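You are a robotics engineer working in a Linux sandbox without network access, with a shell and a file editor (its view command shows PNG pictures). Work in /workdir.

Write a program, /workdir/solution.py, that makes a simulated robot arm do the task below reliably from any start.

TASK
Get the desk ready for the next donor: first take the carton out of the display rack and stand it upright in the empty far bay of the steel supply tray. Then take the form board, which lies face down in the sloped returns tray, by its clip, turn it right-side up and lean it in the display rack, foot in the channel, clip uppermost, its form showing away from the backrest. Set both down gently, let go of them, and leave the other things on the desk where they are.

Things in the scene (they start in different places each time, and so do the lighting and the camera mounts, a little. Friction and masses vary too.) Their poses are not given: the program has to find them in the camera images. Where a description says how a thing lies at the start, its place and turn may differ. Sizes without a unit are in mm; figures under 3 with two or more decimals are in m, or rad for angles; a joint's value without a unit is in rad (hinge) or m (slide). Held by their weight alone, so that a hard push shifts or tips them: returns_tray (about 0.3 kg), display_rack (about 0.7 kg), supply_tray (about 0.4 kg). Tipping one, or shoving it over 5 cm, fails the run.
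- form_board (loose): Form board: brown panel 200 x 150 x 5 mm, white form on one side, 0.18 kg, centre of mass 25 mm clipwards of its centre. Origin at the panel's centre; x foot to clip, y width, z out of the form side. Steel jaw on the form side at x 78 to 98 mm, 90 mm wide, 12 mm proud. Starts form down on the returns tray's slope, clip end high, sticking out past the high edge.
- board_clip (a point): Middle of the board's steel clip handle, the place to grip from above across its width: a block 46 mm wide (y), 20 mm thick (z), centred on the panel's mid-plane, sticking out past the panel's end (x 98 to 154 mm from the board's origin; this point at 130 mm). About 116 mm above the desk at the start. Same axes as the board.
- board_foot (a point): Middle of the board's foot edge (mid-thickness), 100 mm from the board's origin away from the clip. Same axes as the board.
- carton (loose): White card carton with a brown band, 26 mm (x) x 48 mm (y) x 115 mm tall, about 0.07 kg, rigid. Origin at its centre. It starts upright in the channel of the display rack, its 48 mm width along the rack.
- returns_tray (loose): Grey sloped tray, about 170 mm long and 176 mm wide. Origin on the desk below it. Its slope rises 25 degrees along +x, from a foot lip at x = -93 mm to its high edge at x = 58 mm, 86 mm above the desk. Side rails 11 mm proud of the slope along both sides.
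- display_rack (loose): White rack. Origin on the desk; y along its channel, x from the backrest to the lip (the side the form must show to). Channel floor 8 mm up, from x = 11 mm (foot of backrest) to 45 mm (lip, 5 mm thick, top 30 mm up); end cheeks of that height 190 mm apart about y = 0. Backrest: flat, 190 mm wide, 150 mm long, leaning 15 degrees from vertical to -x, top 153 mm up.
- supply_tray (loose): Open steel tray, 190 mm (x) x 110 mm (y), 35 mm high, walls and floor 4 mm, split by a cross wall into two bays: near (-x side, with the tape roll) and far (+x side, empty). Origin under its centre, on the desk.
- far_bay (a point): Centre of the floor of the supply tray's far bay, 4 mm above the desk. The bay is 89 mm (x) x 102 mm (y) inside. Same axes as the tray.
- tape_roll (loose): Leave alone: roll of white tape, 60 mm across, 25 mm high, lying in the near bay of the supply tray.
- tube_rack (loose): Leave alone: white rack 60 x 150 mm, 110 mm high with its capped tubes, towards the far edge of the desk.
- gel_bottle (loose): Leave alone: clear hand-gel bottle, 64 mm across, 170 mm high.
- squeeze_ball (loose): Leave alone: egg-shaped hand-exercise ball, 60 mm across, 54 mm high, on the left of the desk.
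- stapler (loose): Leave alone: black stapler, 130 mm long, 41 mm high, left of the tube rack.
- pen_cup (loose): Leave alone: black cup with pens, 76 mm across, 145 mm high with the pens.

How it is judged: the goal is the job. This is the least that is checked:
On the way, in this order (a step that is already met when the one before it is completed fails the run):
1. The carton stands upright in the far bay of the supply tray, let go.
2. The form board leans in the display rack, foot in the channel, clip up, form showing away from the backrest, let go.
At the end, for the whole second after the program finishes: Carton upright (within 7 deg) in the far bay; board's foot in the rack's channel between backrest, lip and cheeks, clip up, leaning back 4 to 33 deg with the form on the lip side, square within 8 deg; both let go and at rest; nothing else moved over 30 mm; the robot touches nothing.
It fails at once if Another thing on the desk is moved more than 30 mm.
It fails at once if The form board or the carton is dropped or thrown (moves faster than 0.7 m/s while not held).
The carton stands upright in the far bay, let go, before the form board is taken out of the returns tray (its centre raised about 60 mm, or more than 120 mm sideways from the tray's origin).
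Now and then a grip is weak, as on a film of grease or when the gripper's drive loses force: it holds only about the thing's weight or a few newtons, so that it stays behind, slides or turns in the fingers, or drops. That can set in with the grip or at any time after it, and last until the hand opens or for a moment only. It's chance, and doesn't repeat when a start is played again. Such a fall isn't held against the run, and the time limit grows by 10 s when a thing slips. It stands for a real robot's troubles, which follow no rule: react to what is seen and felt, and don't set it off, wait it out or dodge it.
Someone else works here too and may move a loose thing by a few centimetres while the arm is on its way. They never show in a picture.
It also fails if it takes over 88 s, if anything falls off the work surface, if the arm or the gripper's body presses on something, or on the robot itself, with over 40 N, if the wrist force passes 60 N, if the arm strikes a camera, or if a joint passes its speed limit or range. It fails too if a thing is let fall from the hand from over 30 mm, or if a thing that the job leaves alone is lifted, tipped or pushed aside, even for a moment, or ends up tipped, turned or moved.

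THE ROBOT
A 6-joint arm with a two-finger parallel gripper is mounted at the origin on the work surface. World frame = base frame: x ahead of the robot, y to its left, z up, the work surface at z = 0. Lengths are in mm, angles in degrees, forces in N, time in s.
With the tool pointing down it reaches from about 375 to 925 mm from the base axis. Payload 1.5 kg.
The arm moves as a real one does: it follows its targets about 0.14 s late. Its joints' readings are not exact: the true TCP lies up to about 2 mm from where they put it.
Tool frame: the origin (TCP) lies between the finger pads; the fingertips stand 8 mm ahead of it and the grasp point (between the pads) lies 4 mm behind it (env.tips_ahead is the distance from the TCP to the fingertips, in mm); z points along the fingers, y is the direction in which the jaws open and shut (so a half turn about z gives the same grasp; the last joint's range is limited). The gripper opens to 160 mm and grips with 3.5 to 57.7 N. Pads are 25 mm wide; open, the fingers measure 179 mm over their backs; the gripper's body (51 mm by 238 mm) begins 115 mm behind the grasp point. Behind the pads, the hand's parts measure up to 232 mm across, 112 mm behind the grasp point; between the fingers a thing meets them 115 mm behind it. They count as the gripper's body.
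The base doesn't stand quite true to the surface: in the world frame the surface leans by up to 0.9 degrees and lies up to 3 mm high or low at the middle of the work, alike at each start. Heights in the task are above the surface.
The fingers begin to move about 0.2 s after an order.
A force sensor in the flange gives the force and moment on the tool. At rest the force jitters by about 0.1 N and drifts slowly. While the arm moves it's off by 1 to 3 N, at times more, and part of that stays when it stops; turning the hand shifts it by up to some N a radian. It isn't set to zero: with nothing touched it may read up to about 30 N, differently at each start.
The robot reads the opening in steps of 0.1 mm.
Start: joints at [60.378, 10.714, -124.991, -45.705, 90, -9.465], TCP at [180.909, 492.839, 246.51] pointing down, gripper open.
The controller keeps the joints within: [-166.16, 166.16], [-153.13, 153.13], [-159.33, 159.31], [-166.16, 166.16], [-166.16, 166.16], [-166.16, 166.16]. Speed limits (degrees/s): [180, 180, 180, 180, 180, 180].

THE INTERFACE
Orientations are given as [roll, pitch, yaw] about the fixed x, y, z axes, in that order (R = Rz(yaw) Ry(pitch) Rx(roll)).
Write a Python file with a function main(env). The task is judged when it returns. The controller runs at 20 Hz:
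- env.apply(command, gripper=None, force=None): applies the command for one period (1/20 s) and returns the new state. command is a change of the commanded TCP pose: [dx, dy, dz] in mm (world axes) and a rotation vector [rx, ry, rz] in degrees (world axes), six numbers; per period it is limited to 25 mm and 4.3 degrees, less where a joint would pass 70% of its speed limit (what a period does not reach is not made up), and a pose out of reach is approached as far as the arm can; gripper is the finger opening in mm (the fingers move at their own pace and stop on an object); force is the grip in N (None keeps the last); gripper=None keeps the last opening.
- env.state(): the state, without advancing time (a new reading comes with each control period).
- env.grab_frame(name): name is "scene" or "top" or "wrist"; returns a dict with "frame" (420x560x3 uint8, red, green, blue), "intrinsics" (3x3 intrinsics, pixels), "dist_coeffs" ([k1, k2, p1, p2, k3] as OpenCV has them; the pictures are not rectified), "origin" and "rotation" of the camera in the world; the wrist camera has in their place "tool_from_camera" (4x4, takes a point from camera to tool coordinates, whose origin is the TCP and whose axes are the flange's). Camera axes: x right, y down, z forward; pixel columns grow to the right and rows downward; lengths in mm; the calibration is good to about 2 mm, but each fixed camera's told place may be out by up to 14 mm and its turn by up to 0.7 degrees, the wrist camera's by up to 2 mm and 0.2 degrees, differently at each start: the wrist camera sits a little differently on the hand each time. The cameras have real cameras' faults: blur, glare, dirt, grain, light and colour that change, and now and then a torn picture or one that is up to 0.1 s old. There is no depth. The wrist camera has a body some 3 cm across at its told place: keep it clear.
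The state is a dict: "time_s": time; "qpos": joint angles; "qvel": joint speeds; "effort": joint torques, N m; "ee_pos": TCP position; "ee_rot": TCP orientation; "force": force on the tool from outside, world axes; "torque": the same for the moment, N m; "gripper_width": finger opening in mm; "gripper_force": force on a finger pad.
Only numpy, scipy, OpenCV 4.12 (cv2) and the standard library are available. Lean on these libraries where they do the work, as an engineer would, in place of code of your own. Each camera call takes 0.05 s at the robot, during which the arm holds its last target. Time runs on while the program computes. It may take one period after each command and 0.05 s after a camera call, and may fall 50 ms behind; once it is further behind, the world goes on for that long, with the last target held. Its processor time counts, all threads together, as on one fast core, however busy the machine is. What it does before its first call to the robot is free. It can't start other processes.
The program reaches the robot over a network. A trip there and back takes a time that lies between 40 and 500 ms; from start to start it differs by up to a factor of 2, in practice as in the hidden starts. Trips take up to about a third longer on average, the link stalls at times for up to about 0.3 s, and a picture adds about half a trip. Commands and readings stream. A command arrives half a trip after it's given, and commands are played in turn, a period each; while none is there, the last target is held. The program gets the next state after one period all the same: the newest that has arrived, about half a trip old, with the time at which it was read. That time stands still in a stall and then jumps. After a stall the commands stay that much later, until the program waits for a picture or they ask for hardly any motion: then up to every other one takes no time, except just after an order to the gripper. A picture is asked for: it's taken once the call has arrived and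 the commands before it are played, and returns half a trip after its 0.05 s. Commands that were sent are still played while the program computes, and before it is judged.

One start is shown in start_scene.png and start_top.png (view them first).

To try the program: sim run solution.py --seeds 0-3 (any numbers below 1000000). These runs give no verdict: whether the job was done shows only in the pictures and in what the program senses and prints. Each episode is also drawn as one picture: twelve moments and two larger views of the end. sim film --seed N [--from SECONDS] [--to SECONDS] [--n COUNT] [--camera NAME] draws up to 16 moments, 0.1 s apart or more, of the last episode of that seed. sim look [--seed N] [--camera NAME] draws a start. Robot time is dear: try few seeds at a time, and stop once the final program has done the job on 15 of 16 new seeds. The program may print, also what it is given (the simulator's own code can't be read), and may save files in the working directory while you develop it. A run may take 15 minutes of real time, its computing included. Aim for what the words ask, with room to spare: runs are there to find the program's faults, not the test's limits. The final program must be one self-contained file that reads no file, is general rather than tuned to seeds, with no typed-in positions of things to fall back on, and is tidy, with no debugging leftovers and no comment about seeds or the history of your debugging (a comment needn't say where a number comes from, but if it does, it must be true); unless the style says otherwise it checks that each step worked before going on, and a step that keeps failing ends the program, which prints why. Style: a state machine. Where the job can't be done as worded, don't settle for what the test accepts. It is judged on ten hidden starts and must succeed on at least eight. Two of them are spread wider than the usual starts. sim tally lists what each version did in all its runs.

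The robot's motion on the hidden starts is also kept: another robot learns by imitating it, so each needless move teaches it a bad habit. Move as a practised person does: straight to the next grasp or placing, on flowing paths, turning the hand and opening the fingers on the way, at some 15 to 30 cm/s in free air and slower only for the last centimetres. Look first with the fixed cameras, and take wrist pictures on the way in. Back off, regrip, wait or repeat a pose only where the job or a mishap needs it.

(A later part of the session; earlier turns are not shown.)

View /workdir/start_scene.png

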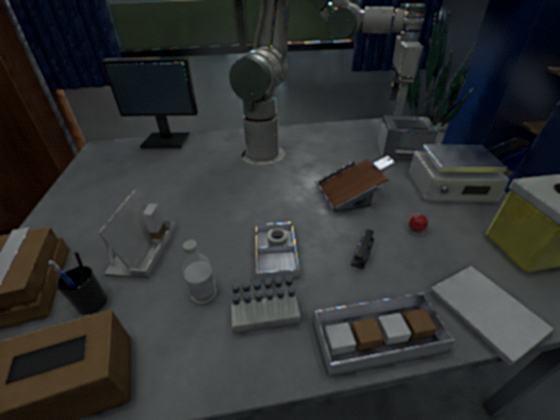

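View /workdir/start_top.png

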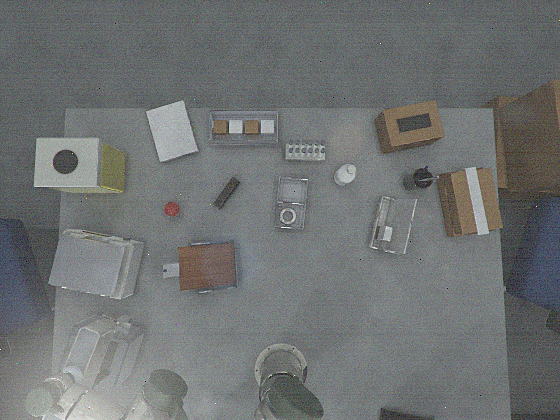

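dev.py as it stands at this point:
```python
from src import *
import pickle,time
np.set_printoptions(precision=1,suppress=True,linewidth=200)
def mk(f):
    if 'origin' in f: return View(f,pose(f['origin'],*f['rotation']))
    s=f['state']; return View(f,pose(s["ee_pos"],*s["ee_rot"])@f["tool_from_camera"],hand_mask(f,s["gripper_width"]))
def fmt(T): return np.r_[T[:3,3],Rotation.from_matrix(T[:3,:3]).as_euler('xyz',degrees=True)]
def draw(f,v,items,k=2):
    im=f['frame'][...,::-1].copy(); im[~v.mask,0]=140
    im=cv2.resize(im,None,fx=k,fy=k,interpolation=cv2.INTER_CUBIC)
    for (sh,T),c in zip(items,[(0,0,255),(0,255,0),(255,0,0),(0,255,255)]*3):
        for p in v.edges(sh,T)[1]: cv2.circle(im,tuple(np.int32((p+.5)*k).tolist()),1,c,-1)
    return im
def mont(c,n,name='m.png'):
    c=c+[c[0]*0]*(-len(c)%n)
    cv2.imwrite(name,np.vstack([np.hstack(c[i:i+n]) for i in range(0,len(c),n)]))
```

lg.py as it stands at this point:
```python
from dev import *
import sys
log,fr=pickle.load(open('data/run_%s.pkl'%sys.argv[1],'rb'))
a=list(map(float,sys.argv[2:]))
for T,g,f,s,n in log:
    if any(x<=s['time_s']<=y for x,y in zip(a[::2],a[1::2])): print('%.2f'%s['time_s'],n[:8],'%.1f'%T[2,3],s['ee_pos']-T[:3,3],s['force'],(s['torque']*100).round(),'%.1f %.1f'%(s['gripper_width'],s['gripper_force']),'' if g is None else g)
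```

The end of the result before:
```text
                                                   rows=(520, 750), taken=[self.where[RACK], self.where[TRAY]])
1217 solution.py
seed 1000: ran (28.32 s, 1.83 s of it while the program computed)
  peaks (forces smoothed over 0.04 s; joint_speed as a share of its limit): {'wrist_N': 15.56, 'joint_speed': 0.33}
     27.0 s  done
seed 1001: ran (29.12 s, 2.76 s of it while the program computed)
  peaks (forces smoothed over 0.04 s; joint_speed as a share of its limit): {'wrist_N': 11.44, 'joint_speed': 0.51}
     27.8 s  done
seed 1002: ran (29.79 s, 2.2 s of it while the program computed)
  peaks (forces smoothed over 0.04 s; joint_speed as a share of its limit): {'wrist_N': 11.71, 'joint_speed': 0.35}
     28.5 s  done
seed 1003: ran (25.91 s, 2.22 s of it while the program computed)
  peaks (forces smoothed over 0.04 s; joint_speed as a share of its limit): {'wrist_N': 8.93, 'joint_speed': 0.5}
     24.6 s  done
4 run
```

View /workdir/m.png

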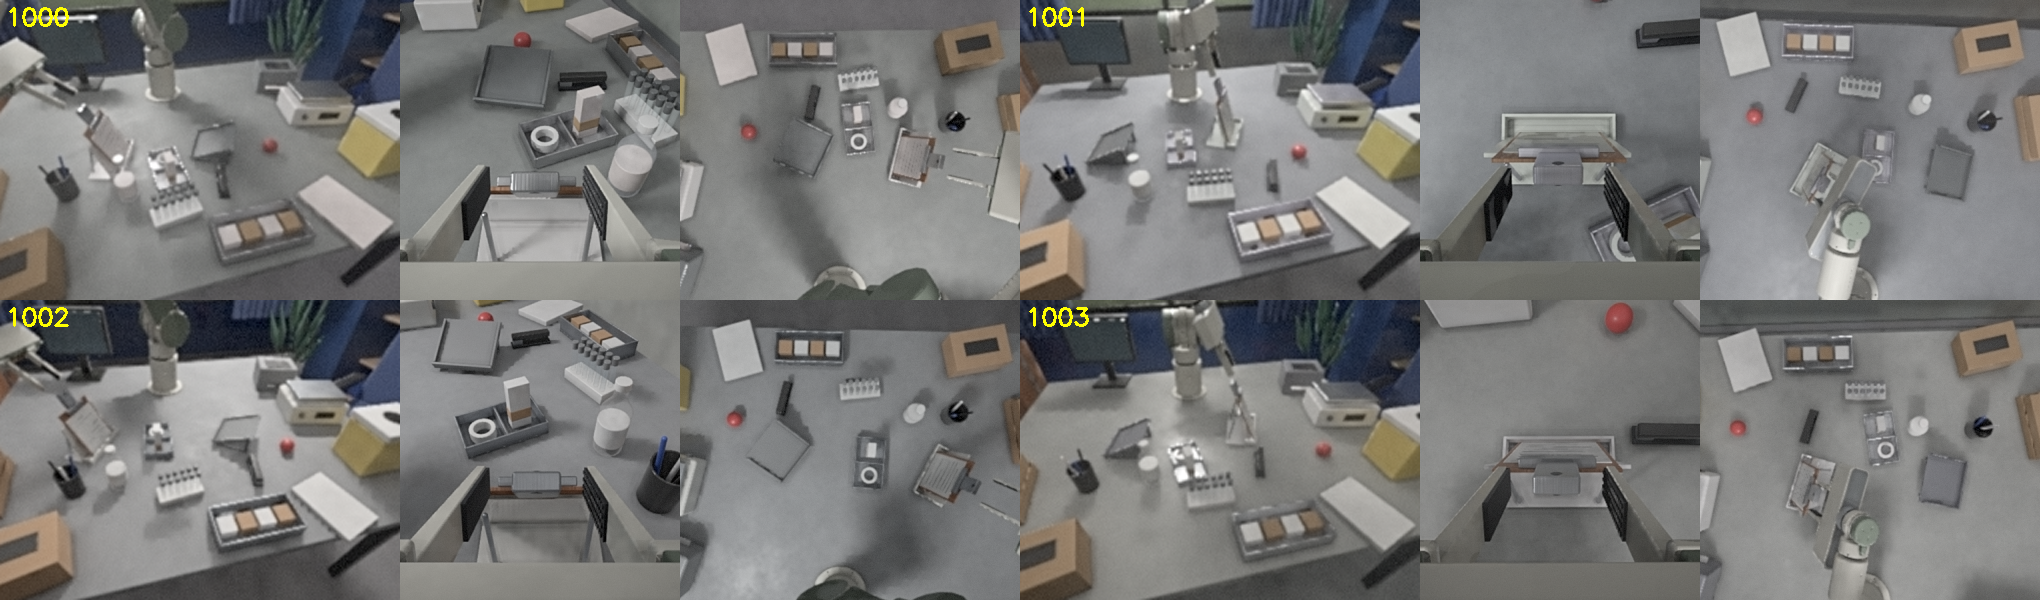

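```bash
cd /workdir; sed -n '/--- state machine/,$p' solution.py; sim tally
```

```text
# ----------------------------------------------------------- state machine

NAMES = {BOARD: "form board", RACK: "display rack", TRAY: "supply tray", CARTON: "carton"}
# How each thing stands at the start, and what it contains.
SOUGHT = {BOARD: (yawed(BOARD_ON_SLOPE, range(0, 360, 15)), None),
          RACK: (yawed(pose(), range(0, 360, 10)), (CARTON, CARTON_IN_CHANNEL)),
          TRAY: (yawed(pose(), range(-80, 81, 10)), (TAPE, TAPE_IN_BAY))}
FALLEN = {shape: fallen_attitudes(shape) for shape in (CARTON, BOARD)}


class Job:
    """The state machine. Each state is a method that does a step, checks it and returns the next.

    survey -> approach -> reach -> grip -> carry -> aim_carton -> stand_carton -> check_carton
           -> approach -> reach -> grip -> carry -> aim_board -> lean_board -> check_board

    Mishaps lead to put_back (a failing grip), search (a lost load) or sight_holder (a tray or
    rack that has moved or is out of sight).
    """

    TRIES = 6

    def __init__(self, env):
        self.arm = Arm(env)
        self.where = {}             # shape -> pose as last seen
        self.load = CARTON          # the thing being worked on
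        self.width = None           # its width between the pads
        self.held = None            # its pose in the tool frame
        self.grasp = None           # the tool pose at which it was taken
        self.search_views = []      # pictures of it, if it has strayed from its holder
        self.first_views = None     # top and scene pictures of the undisturbed desk
        self.rack_view = None       # scene picture from when the rack was last measured
        self.scene_shift = 0        # pixels by which the scene camera's calibration is out
        self.measured = set()       # holders that the wrist camera has measured for a placing
        self.first_scores = {}      # shape -> how well it matched in its holder
        self.first_try = True       # whether the present state runs for the first time
        self.missed = False         # whether the last try at a grasp failed
        self.board_fell = False     # whether the board has fallen near the carton

    def run(self):
        state, visits = self.survey, Counter()
        while state:
            name = f"{state.__name__} ({NAMES[self.load]})"
            visits[name] += 1
            if visits[name] > self.TRIES:
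                raise Stop(f"{name} did not work in {self.TRIES} tries")
            self.first_try = visits[name] == 1
            self.say(name)
            state = state()
        self.say("done")

    # Helpers

    def say(self, text):
        print(f"{self.arm.env.state()['time_s']:5.1f} s  {text}")

    def lost(self):
        return self.arm.opening < self.width - 8

    def let_go(self):
        self.arm.step(opening=self.width + PLAY)
        self.arm.wait_for_fingers(lambda: self.arm.opening > self.width + 5)

    def scene_view(self):
        view = self.arm.fixed_view("scene")
        view.K[:2, 2] += self.scene_shift
        return view

    def note_rack(self):
        """Keep a scene picture of the rack just measured, and correct that camera's aim by it."""
        self.rack_view = self.arm.fixed_view("scene")
        score, shift = self.rack_view.match(RACK, self.where[RACK], 12)
        if score > SEEN_FAR:
            self.scene_shift = shift

    def measure(self, view, holder, spread=(0,), least=SEEN_CLOSE):
        """Update the tray's or the rack's pose from a wrist picture; return whether it was seen."""
        score, T = ranked([find_near(view, holder, shifted(self.where[holder], (x, y, 0)))
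                           for x, y in product(spread, repeat=2)])[0]
        if score < least or view.coverage(holder, T) < 0.4:
            return False
        self.where[holder] = T
        self.measured.add(holder)
        if holder is RACK:
            self.note_rack()
        return True

    def obstacles(self):
        return [item for item in self.where.items() if item[0] is not self.load]

    def plan_placing(self, held, width, now):
        if self.load is CARTON:
            return plan_standing(self.where[TRAY], held, width, now, self.obstacles())
        return plan_leaning(self.where[RACK], held)

    def placing(self):
        plan = self.plan_placing(self.held, self.width, self.arm.target)
        if not plan:
            raise Stop(f"the arm cannot set the {NAMES[self.load]} down as it is held")
        return plan

    def choose_grasp(self):
        """The handiest grasp from which the load can also be set down: (tool pose, width)."""
        place = self.where[self.load]
        for tool, width in grasp_options(self.load, place, self.arm.target):
            if (reachable([tool, shifted(tool, 70 * UP), shifted(tool, 130 * UP), hover_pose(tool)])
                    and hand_fits(tool, width, self.obstacles())
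                    and self.plan_placing(inverse(tool) @ place, width, tool)):
                return tool, width
        raise Stop(f"the {NAMES[self.load]} lies where the hand cannot take it")

    def aloft(self, tool):
        """The tool pose raised or lowered until its load just passes over everything."""
        return shifted(tool, (CLEAR - self.load.lowest(tool @ self.held)) * UP)

    def over_goal(self):
        goal = self.placing()[0]
        return shifted(goal, 100 * UP) if self.load is CARTON else self.aloft(goal)

    def travel(self, goal, opening):
        """Take the empty hand to a pose above the things on the desk."""
        now = self.arm.target
        rise = [(at_height(now, CLEAR), FAST)] if now[2, 3] < CLEAR else []
        self.arm.move(rise + [(goal, FAST)], None if rise and not self.lost() else opening, blend=11)
        self.arm.settle()

    # Shared transitions

    def after_miss(self):
        """The state that follows a failed grasp: another look, then a wider search."""
        self.missed = not self.missed
        return self.approach if self.missed else self.search

    def after_loss(self):
        """The state that follows a loss: a load that had hardly left may be back where it was."""
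        self.say(f"lost the {NAMES[self.load]}")
        return self.approach if distance(self.arm.tool, self.grasp) < 130 else self.search

    def after_turning(self, aim):
        """Bring a load that has turned in the fingers upright again, then aim once more."""
        self.say(f"the {NAMES[self.load]} has turned in the fingers")
        self.arm.move([(self.over_goal(), BRISK)])
        self.arm.settle()
        return aim

    def next_load(self):
        """The state that follows once the load is in its place."""
        self.search_views = []
        if self.load is CARTON and not leans_in_rack(self.where[BOARD], self.where[RACK]):
            self.load = BOARD
            return self.approach
        if self.load is BOARD and self.board_fell:      # it may have knocked the carton over
            self.load, self.board_fell = CARTON, False
            self.travel(pose(at_height(self.where[CARTON], 320)[:3, 3], 180, 0, 90), 130)
            return self.search
        return None

    # States

    def survey(self):
        """Find the board, the rack with the carton, and the supply tray with the fixed cameras."""
        top, scene = self.first_views = self.arm.fixed_view("top"), self.scene_view()
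        self.where = {}
        for shape, sought in SOUGHT.items():
            score, self.where[shape] = find_on_desk(top, scene, shape, *sought, self.where.values())
            if score < SEEN_FAR:
                self.say(f"cannot see the {NAMES[shape]}")
                return self.survey
        places = [self.where[RACK] @ T for T in CARTON_IN_CHANNEL]
        self.where[CARTON] = top.search(CARTON, places, 4)[0][1]
        self.where[RETURNS_TRAY] = self.where[BOARD] @ inverse(BOARD_ON_SLOPE)
        return self.approach

    def approach(self):
        """Go above the load and measure its pose with the wrist camera."""
        grasp, self.width = self.choose_grasp()
        self.travel(hover_pose(grasp), 130)
        view, expected = self.arm.wrist_view(), self.where[self.load]
        if self.search_views:
            score, T = fit_freely([view] + self.search_views, self.load,
                                  [expected, view.search(self.load, [expected], 40, 2)[0][1]])
        elif self.load is BOARD:
            score, T = find_near(view, BOARD, expected)
        else:
            score, rack = find_near(view, RACK, self.where[RACK])
            if score < SEEN_WELL:
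                score, rack = find_near(view, RACK, self.where[RACK], 180)
            if score < SEEN_CLOSE:
                self.say("the rack is not where it seemed to be")
                self.travel(START, 130)
                return self.survey
            self.where[RACK], view.blockers = rack, [(RACK, rack)]
            places = [P for T in CARTON_IN_CHANNEL for P in yawed(rack @ T, (-4, 0, 4))]
            T = refine([view], CARTON, view.search(CARTON, places, 6)[0][1], SLIDING)
            score = view.match(CARTON, T)[0]
        first_score = 0 if self.search_views else self.first_scores.setdefault(self.load, score)
        if score < max(SEEN_CLOSE, first_score - 0.1):
            self.say(f"the {NAMES[self.load]} does not lie as it did")
            return self.search
        if self.load is BOARD and not self.search_views:
            self.where[RETURNS_TRAY] = T @ inverse(BOARD_ON_SLOPE)
        self.where[self.load] = T
        return self.approach if differ(T, expected, 110, 30) else self.reach

    def reach(self):
        """Go down until the load is between the fingers."""
        arm = self.arm
        self.grasp, self.width = self.choose_grasp()
        over = at_height(self.grasp, max(arm.target[2, 3] - 40, self.grasp[2, 3] + 60))
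        legs = [(over, BRISK), (shifted(self.grasp, 25 * UP), BRISK), (self.grasp, GENTLE)]
        if not arm.move(legs, self.width + PLAY, until=arm.bumps()):
            self.say("touched something on the way down")
            arm.stop_pressing()
            return self.after_miss()
        return self.grip

    def grip(self):
        """Close the fingers, and see by their opening that they hold the load."""
        arm = self.arm
        arm.step(opening=0, grip=MODERATE if self.load is CARTON else FIRM)
        if self.rack_view is None:
            self.note_rack()
        arm.wait_for_fingers(lambda: self.lost() or arm.opening < self.width + 1)
        arm.step()
        if abs(arm.opening - self.width) > 5:
            self.say(f"the fingers closed to {arm.opening:.0f} mm instead of {self.width} mm")
            self.let_go()
            return self.after_miss()
        self.held, self.missed = squared(inverse(arm.tool) @ self.where[self.load]), False
        return self.carry

    def carry(self):
        """Lift the load, turning it upright, and bring it above its place."""
        arm, start = self.arm, self.arm.target
        top = start
        if self.load is BOARD:
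            length = (start @ self.held)[:3, 0]
            hanging = turned(start, unit(np.cross(length, UP)) * angle(length, UP))
            if reachable([self.aloft(shifted(hanging, -50 * length))]) and hanging[2, 2] < -0.45:
                top = shifted(hanging, -50 * length)
        legs = [(shifted(start, 22 * UP), GENTLE), (self.aloft(top), FAST),
                (self.aloft(self.placing()[0]), FAST), (self.over_goal(), FAST)]
        slack = []

        def failing():
            slack.append(arm.slack)
            return self.lost() or (slack[-3:] == [True] * 3 and distance(arm.target, self.grasp) < 70)

        if not arm.move(legs, until=failing, blend=11):
            self.say("the grip gave way")
            if self.lost():
                return self.after_loss()
            return self.put_back if arm.slack else self.carry
        arm.settle()
        return self.aim_carton if self.load is CARTON else self.aim_board

    def put_back(self):
        """Lower a load whose grip has gone slack to where it came from, to take it afresh."""
        arm, bumps = self.arm, self.arm.bumps()
        hardly_lifted = distance(arm.target, self.grasp) < 25
        arrived = arm.move([(self.grasp, GENTLE)], until=lambda: self.lost() or bumps(), blend=3)
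        if not arrived:
            arm.stop_pressing()
        self.let_go()
        return self.grip if arrived and hardly_lifted else self.approach

    def aim_carton(self):
        """Measure the carton in the hand and the tray below it."""
        arm, view, before = self.arm, self.arm.wrist_view(), self.held
        if self.lost():
            return self.after_loss()
        self.held = find_in_hand([view], CARTON, arm.tool, before)
        view.blockers = [(CARTON, arm.tool @ self.held)]
        if view.coverage(TRAY, self.where[TRAY]) > 0.45 or TRAY not in self.measured:
            if not self.measure(view, TRAY):
                self.say("cannot see the tray from here")
                return self.sight_holder
        if differ(self.held, before, 40, 10):
            return self.after_turning(self.aim_carton)
        return self.stand_carton

    def stand_carton(self):
        """Lower the carton onto the floor of the far bay and let go."""
        goal = self.placing()[0]
        gap = self.arm.touch_down(goal, MODERATE)
        if gap > (15 if self.first_try else 26) and not self.lost():
            self.say(f"the carton landed {gap:.0f} mm too high")
            self.arm.move([(self.over_goal(), BRISK)])
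            self.arm.settle()
            return self.aim_carton
        self.where[CARTON] = goal @ self.held
        self.let_go()
        return self.check_carton

    def check_carton(self):
        """See that the carton stands by itself between the open fingers."""
        view = self.arm.wrist_view()
        view.blockers = [(CARTON, self.where[CARTON])]
        self.measure(view, TRAY, least=SEEN_WELL)
        view.blockers = [(TRAY, self.where[TRAY])]
        _, T = view.search(CARTON, yawed(self.where[CARTON], (-3, 0, 3)), 8, 2)[0]
        T = refine([view], CARTON, T, ON_DESK)
        if view.match(CARTON, T, 1)[0] < SEEN_AGAIN or not stands_in_bay(T, self.where[TRAY]):
            self.say("cannot see the carton standing in the bay")
            return self.search
        self.where[CARTON] = T
        return self.next_load()

    def aim_board(self):
        """Measure the board in the hand, and see whether the rack has stayed where it was."""
        arm, before = self.arm, self.held
        scene, wrist = self.scene_view(), arm.wrist_view()
        if self.lost():
            return self.after_loss()
        self.held = find_in_hand([wrist, scene], BOARD, arm.tool, before)
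        if differ(self.held, before, 40, 10):
            return self.after_turning(self.aim_board)
        scene.blockers = [(BOARD, arm.tool @ self.held)]
        if has_moved(self.rack_view, scene, RACK, self.where[RACK]) is not False:
            self.say("the rack may have moved")
            return self.sight_holder
        return self.lean_board

    def lean_board(self):
        """Stand the board's foot in the channel, lean it onto the backrest and let go."""
        arm, stroke = self.arm, self.placing()
        gap = arm.touch_down(stroke[0], MODERATE)
        if not self.lost():
            if gap > (13 if self.first_try else 18):
                self.say(f"the board landed {gap:.0f} mm too high")
                arm.move([(self.over_goal(), BRISK)], 0, FIRM)
                arm.settle()
                return self.aim_board
            arm.move([(shifted(T, gap * UP), GENTLE) for T in stroke[1:]], 0, EASED)
        self.let_go()
        retreats = [shifted(arm.target, 70 * unit(UP - share * arm.target[:3, 2])) for share in (4, 1, 0)]
        arm.move([(next((T for T in retreats if reachable([T])), retreats[-1]), BRISK)])
        arm.settle()
        return self.check_board

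    def check_board(self):
        """See that the board leans in the rack."""
        rack = self.where[RACK]
        scene, wrist = self.scene_view(), self.arm.wrist_view()
        scene.blockers = wrist.blockers = [(RACK, rack)]
        places = [board_in_rack(rack, None, x, y) for x, y in product(range(14, 43, 4), range(-18, 19, 6))]
        score, T = ranked([(0.3 * scene.match(BOARD, T, 3)[0] + 0.7 * wrist.match(BOARD, T, 4)[0], T)
                           for T in places])[0]
        scene.blockers = [(BOARD, T)]
        if score < SEEN_AGAIN or has_moved(self.rack_view, scene, RACK, rack):
            self.say("cannot see the board leaning in the rack")
            return self.search
        self.where[BOARD] = T
        return self.next_load()

    def sight_holder(self):
        """Draw back until the wrist camera sees past the load, and measure the tray or the rack."""
        arm, holder = self.arm, TRAY if self.load is CARTON else RACK
        centre, spots = transform(self.where[holder], holder.centre), []
        for nod in sorted(range(-45, 46, 15), key=abs):
            spot = self.aloft(arm.target @ pose(pitch=nod))
            eye, gaze = transform(spot, WRIST_EYE), spot[:3, :3] @ WRIST_GAZE
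            if gaze[2] < -0.8:
                spots.append(shifted(spot, centre - eye - gaze * (centre - eye)[2] / gaze[2]))
        above = self.aloft(arm.target)
        arm.move([(above, FAST), (next((T for T in spots if reachable([T])), above), FAST)])
        arm.settle()
        view = arm.wrist_view()
        if self.lost():
            return self.after_loss()
        view.blockers = [(self.load, arm.tool @ self.held)]
        if not self.measure(view, holder, spread=(0, -140, 140)):
            self.say(f"cannot see the {NAMES[holder]}")
            return self.sight_holder
        arm.move([(self.aloft(self.placing()[0]), FAST), (self.over_goal(), FAST)])
        return self.stand_carton if self.load is CARTON else self.lean_board

    def search(self):
        """Look down from above for a load that has strayed, however it lies."""
        arm, shape = self.arm, self.load
        x, y = arm.tool[:2, 3] * max(1, INNER_RADIUS / np.hypot(*arm.tool[:2, 3]))
        height, tile = (300, 130) if shape is CARTON else (380, 200)
        bearing = np.degrees(np.arctan2(y, x))
        yaw = np.clip(coordinates(arm.target)[5], bearing - 140, bearing + 135)
        self.travel(pose((x, y, height), 180, 0, yaw), 160)
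        scene, wrist = self.scene_view(), arm.wrist_view()
        self.search_views = [wrist, scene]
        for holder in (TRAY, RACK):
            self.measure(wrist, holder, least=SEEN_WELL)
        guesses = [shifted(T, (x + dx, y + dy, 0))
                   for dx, dy in product((-tile, 0, tile), repeat=2) for T in FALLEN[shape]]
        found = wrist.search(shape, guesses, 0.55 * tile, 4)
        score, T = fit_freely(self.search_views, shape, distinct(found, 12))
        if score < 0.36:
            self.say(f"cannot see the {NAMES[shape]}")
            return self.search
        self.where[shape] = T
        if stands_in_bay(T, self.where[TRAY]) if shape is CARTON else leans_in_rack(T, self.where[RACK]):
            return self.next_load()
        if shape is BOARD:
            self.board_fell |= distance(T, self.where[CARTON]) < 250
        for look, yaws, room in TALL_THINGS:
            if room not in self.where:
                _, self.where[room] = find_on_desk(*self.first_views, look, yawed(pose(), yaws),
                                                   rows=(520, 750), taken=[self.where[RACK], self.where[TRAY]])
        return self.approach


def main(env):
    try:
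        Job(env).run()
    except Stop as reason:
        print(f"stopped: {reason}")
version 1, grab.py: 2 runs, on seeds 0-1; peak wrist force 0 N, highest fall 0 mm, largest shift of a thing to be left alone 0 mm
version 2, survey.py: 1 runs, on seeds 3; peak wrist force 4 N, highest fall 0 mm, largest shift of a thing to be left alone 0 mm
version 3, trial.py: 5 runs, on seeds 2-5,122; peak wrist force 19 N, highest fall 0 mm, largest shift of a thing to be left alone 3 mm
version 4, trial.py: 3 runs, on seeds 138,140,146; peak wrist force 17 N, highest fall 0 mm, largest shift of a thing to be left alone 3 mm
version 5, drop_carton.py: 2 runs, on seeds 103,108; peak wrist force 4 N, highest fall 162 mm, largest shift of a thing to be left alone 0 mm
version 6, drop_carton.py: 2 runs, on seeds 103,108; peak wrist force 14 N, highest fall 163 mm, largest shift of a thing to be left alone 4 mm
version 7, drop_board.py: 2 runs, on seeds 114,117; peak wrist force 13 N, highest fall 157 mm, largest shift of a thing to be left alone 5 mm
version 8, solution.py as it stands: 4 runs, on seeds 1000-1003; peak wrist force 16 N, highest fall 0 mm, largest shift of a thing to be left alone 2 mm
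```

```bash
cd /workdir; cat > t9.py <<'E'
from dev import *
for t in '76134 88215 00318 84017 02271 88577 92213 06066 04138'.split():
    log,fr=pickle.load(open('data/run_%s.pkl'%t,'rb'));W=fr[-1]['where'];top,sc=mk(fr[0]),mk(fr[1])
    a,b=[cv2.GaussianBlur(cv2.cvtColor(f['frame'],cv2.COLOR_RGB2GRAY).astype(np.float32),(0,0),.8) for f in (fr[1],fr[-2])]
    def sh(p,r=14):
        u,v=np.int32(sc.project(p[None])[0]);w=np.eye(2,3,dtype=np.float32);w[:,2]=4
        try: return (cv2.findTransformECC(a[v-r:v+r,u-r:u+r],b[v-r-4:v+r+4,u-r-4:u+r+4],w,cv2.MOTION_TRANSLATION)[1][:,2]-4)*2.7
        except Exception: return None
    o=[sh(transform(find_on_desk(top,sc,l,yawed(pose(),y),rows=(520,750),taken=[W['RACK'],W['TRAY']])[1],l.centre)) for l,y,_ in TALL_THINGS]
    v=mk(fr[-1]);v.blockers=[(BOARD,board_in_rack(W['RACK'],None,35))];s,R=find_near(v,RACK,W['RACK'],6)
    F=np.array([s_['force'] for T,g,f,s_,n in log if n.startswith('carry') and 'board' in n][:40])
    print(t,'bottle,cup,tubes',o,'rack',round(s,2),fmt(inverse(W['RACK'])@R)[[0,1,5]],'lift dF',np.ptp(F,axis=0))
E
python3 t9.py; python3 lg.py 88577 20.5 22 | cut -c1-100
```

```text
76134 bottle,cup,tubes [array([0.6, 0.7], dtype=float32), array([0.3, 0.3], dtype=float32), array([ 0.1, -0.1], dtype=float32)] rack 0.59 [-1.8 -0.1 -0.1] lift dF [3.6 4.5 6.1]
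88215 bottle,cup,tubes [array([ 0.1, -0.2], dtype=float32), array([ 0.3, -0. ], dtype=float32), array([-0.3,  0.4], dtype=float32)] rack 0.61 [-0.5  0.5 -0. ] lift dF [4.9 7.9 9.3]
00318 bottle,cup,tubes [array([-0.6, -0.6], dtype=float32), array([0.1, 0.1], dtype=float32), array([0.4, 0.9], dtype=float32)] rack 0.49 [-1.  -3.6  0.2] lift dF [4.7 3.5 7.1]
84017 bottle,cup,tubes [array([ 1.5, -3.5], dtype=float32), array([0.5, 0.2], dtype=float32), array([-0. , -0.1], dtype=float32)] rack 0.53 [ 2.2 -2.   0. ] lift dF [3.5 6.7 7.7]
02271 bottle,cup,tubes [array([ 3.6, -1.2], dtype=float32), array([0.3, 0.6], dtype=float32), array([0.2, 0.1], dtype=float32)] rack 0.44 [ 4.4 -1.3  0.3] lift dF [3.5 2.8 7.7]
88577 bottle,cup,tubes [array([-0.7, -0.4], dtype=float32), array([-0.5,  0.1], dtype=float32), array([-0.4,  0.5], dtype=float32)] rack 0.6 [-0.8  0.2 -0.3] lift dF [3.4 5.3 6.6]
92213 bottle,cup,tubes [array([ 0.1, -0.2], dtype=float32), array([-0.1,  0.3], dtype=float32), array([-0. , -0.2], dtype=float32)] rack 0.41 [ 3.6 -2.5 -0.4] lift dF [3.3 3.5 5.8]
06066 bottle,cup,tubes [array([-0.2,  0.6], dtype=float32), array([-0., -0.], dtype=float32), array([-0. ,  0.1], dtype=float32)] rack 0.64 [ 1.7  0.7 -0.1] lift dF [3.4 3.9 7. ]
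04138 bottle,cup,tubes [array([0.5, 1.5], dtype=float32), array([-0. ,  0.4], dtype=float32), array([-0.2, -0.2], dtype=float32)] rack 0.59 [ 1.9 -3.2  0.2] lift dF [2.7 3.2 4.3]
20.52 take (fo 111.3 [ 0.3 -0.3  0.7] [ 0.3 -2.  -5.7] [ 36. -25.  -6.] 72.0 0.0 
20.57 take (fo 111.3 [ 0.5 -0.3  0.8] [ 0.5 -1.9 -5.7] [ 36. -24.  -6.] 72.0 0.0 
20.62 take (fo 111.3 [ 0.6 -0.2  0.8] [ 0.6 -2.3 -5.8] [ 36. -23.  -7.] 71.2 0.0 
20.67 take (fo 111.3 [ 0.6 -0.2  0.8] [ 0.4 -2.3 -5.8] [ 36. -22.  -7.] 66.4 0.0 
20.73 take (fo 111.3 [ 0.5 -0.2  0.7] [-0.1 -2.3 -5.8] [ 37. -23.  -7.] 56.4 0.0 
20.77 take (fo 111.3 [ 0.7 -0.2  0.8] [ 0.8 -2.6 -5.6] [ 30. -36.   3.] 46.7 0.3 
20.82 take (fo 111.3 [ 0.4 -0.2  0.7] [ 0.8 -2.4 -4.4] [ 32. -19.  -0.] 45.9 49.7 
20.88 carry (f 111.5 [ 0.4 -0.2  0.5] [ 0.6 -2.3 -4.3] [32. -2. -9.] 45.9 49.7 
20.93 carry (f 111.9 [ 0.4 -0.3  0. ] [ 0.3 -2.1 -4. ] [ 33.   5. -15.] 45.9 49.7 
20.98 carry (f 112.8 [ 0.4 -0.3 -0.9] [ 0.4 -2.1 -3.7] [ 32.   5. -15.] 45.9 49.7 
21.02 carry (f 114.2 [ 0.4 -0.3 -2.3] [ 0.7 -2.  -3.8] [ 30.   5. -16.] 45.9 49.7 
21.07 carry (f 116.1 [ 0.5 -0.2 -4.2] [ 0.5 -1.8 -3.7] [ 31.   6. -16.] 45.9 49.7 
21.12 carry (f 118.9 [ 0.5 -0.1 -7. ] [ 1.4 -2.4 -4.4] [ 26. -21.  -1.] 45.9 49.7 
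21.18 carry (f 122.6 [  0.1   0.4 -10.6] [ 1.6 -2.  -7.1] [ 27. -57.  11.] 45.9 49.7 
21.22 carry (f 127.5 [ -0.3   1.3 -15.2] [ 0.7 -2.5 -7.6] [ 42. -37.  -8.] 45.9 49.7 
21.27 carry (f 133.5 [ -0.5   2.6 -19.7] [ 0.3 -1.9 -8.5] [ 62. -41. -10.] 45.9 49.7 
21.32 carry (f 140.6 [  0.4   3.9 -24.2] [ 1.3 -1.3 -9.6] [ 78. -53.  -8.] 45.9 49.7 
21.38 carry (f 148.7 [  1.3   4.6 -28.4] [ 1.5 -1.7 -9.9] [ 74. -51.  -7.] 45.9 49.7 
21.43 carry (f 157.9 [  2.    4.8 -32.5] [  1.1  -2.  -10.2] [ 68. -49.  -5.] 45.9 49.7 
21.48 carry (f 167.8 [  2.5   5.2 -36.4] [ 1.  -2.4 -9.8] [ 67. -47.  -5.] 45.9 49.7 
21.52 carry (f 178.4 [  3.    5.7 -40.1] [  0.1  -1.4 -10. ] [ 64. -48.  -4.] 45.9 49.7 
21.57 carry (f 189.6 [  3.3   6.3 -43.5] [  0.2  -0.7 -10.2] [ 63. -44.  -5.] 45.9 49.7 
21.62 carry (f 201.3 [  3.7   6.9 -46.5] [ 0.8 -2.5 -9.1] [ 60. -41.  -6.] 45.9 49.7 
21.68 carry (f 213.4 [  4.    7.4 -48.9] [ -0.4  -1.  -10.1] [ 55. -37.  -5.] 45.9 49.7 
21.73 carry (f 225.5 [  4.3   7.7 -50.5] [-0.3 -1.9 -8.7] [ 53. -35.  -5.] 45.9 49.7 
21.77 carry (f 237.7 [  4.3   7.8 -51.6] [ 0.1 -1.5 -9.1] [ 46. -30.  -5.] 45.9 49.7 
21.82 carry (f 249.8 [  4.3   7.8 -52.1] [ 0.8 -1.  -6.9] [ 40. -25.  -4.] 45.9 49.7 
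21.88 carry (f 261.9 [  4.2   7.6 -52.2] [-0.3 -1.6 -6.5] [ 33. -20.  -5.] 45.9 49.7 
21.92 carry (f 274.1 [  4.2   7.7 -54.2] [ 0.  -1.7 -6. ] [ 25. -22.  -4.] 45.9 49.7 
21.98 carry (f 286.2 [  3.2   7.6 -52.6] [ 0.4 -1.9 -5.6] [21. -9. -4.] 45.9 49.7
```

```bash
cd /workdir; for s in 5 140 103 108 114 1000; do sim film --seed $s --n 2 --camera top; done; python3 - <<'E'
import cv2,glob,os,numpy as np
c=[]
for s in (5,140,103,108,114,1000):
    im=cv2.imread(max(glob.glob(f'pics/part_*_{s}.png'),key=os.path.getmtime));print(im.shape)
    h=im.shape[0];w=h*4//3;a,b=im[:,:w],im[:,w:2*w]
    d=np.clip(128+3*(b.astype(int)-a),0,255).astype(np.uint8)[h//5:h*4//5,w//5:w*17//20];c.append(cv2.resize(d,(680,470),interpolation=cv2.INTER_NEAREST))
cv2.imwrite('m.png',np.vstack([np.hstack(c[:3]),np.hstack(c[3:])]))
E
```

View /workdir/m.png

```text
picture: /workdir/pics/part_1_5.png
picture: /workdir/pics/part_2_140.png
picture: /workdir/pics/part_3_103.png
picture: /workdir/pics/part_4_108.png
picture: /workdir/pics/part_5_114.png
picture: /workdir/pics/part_6_1000.png
(450, 1200, 3)
(450, 1200, 3)
(450, 1200, 3)
(450, 1200, 3)
(450, 1200, 3)
(450, 1200, 3)
```

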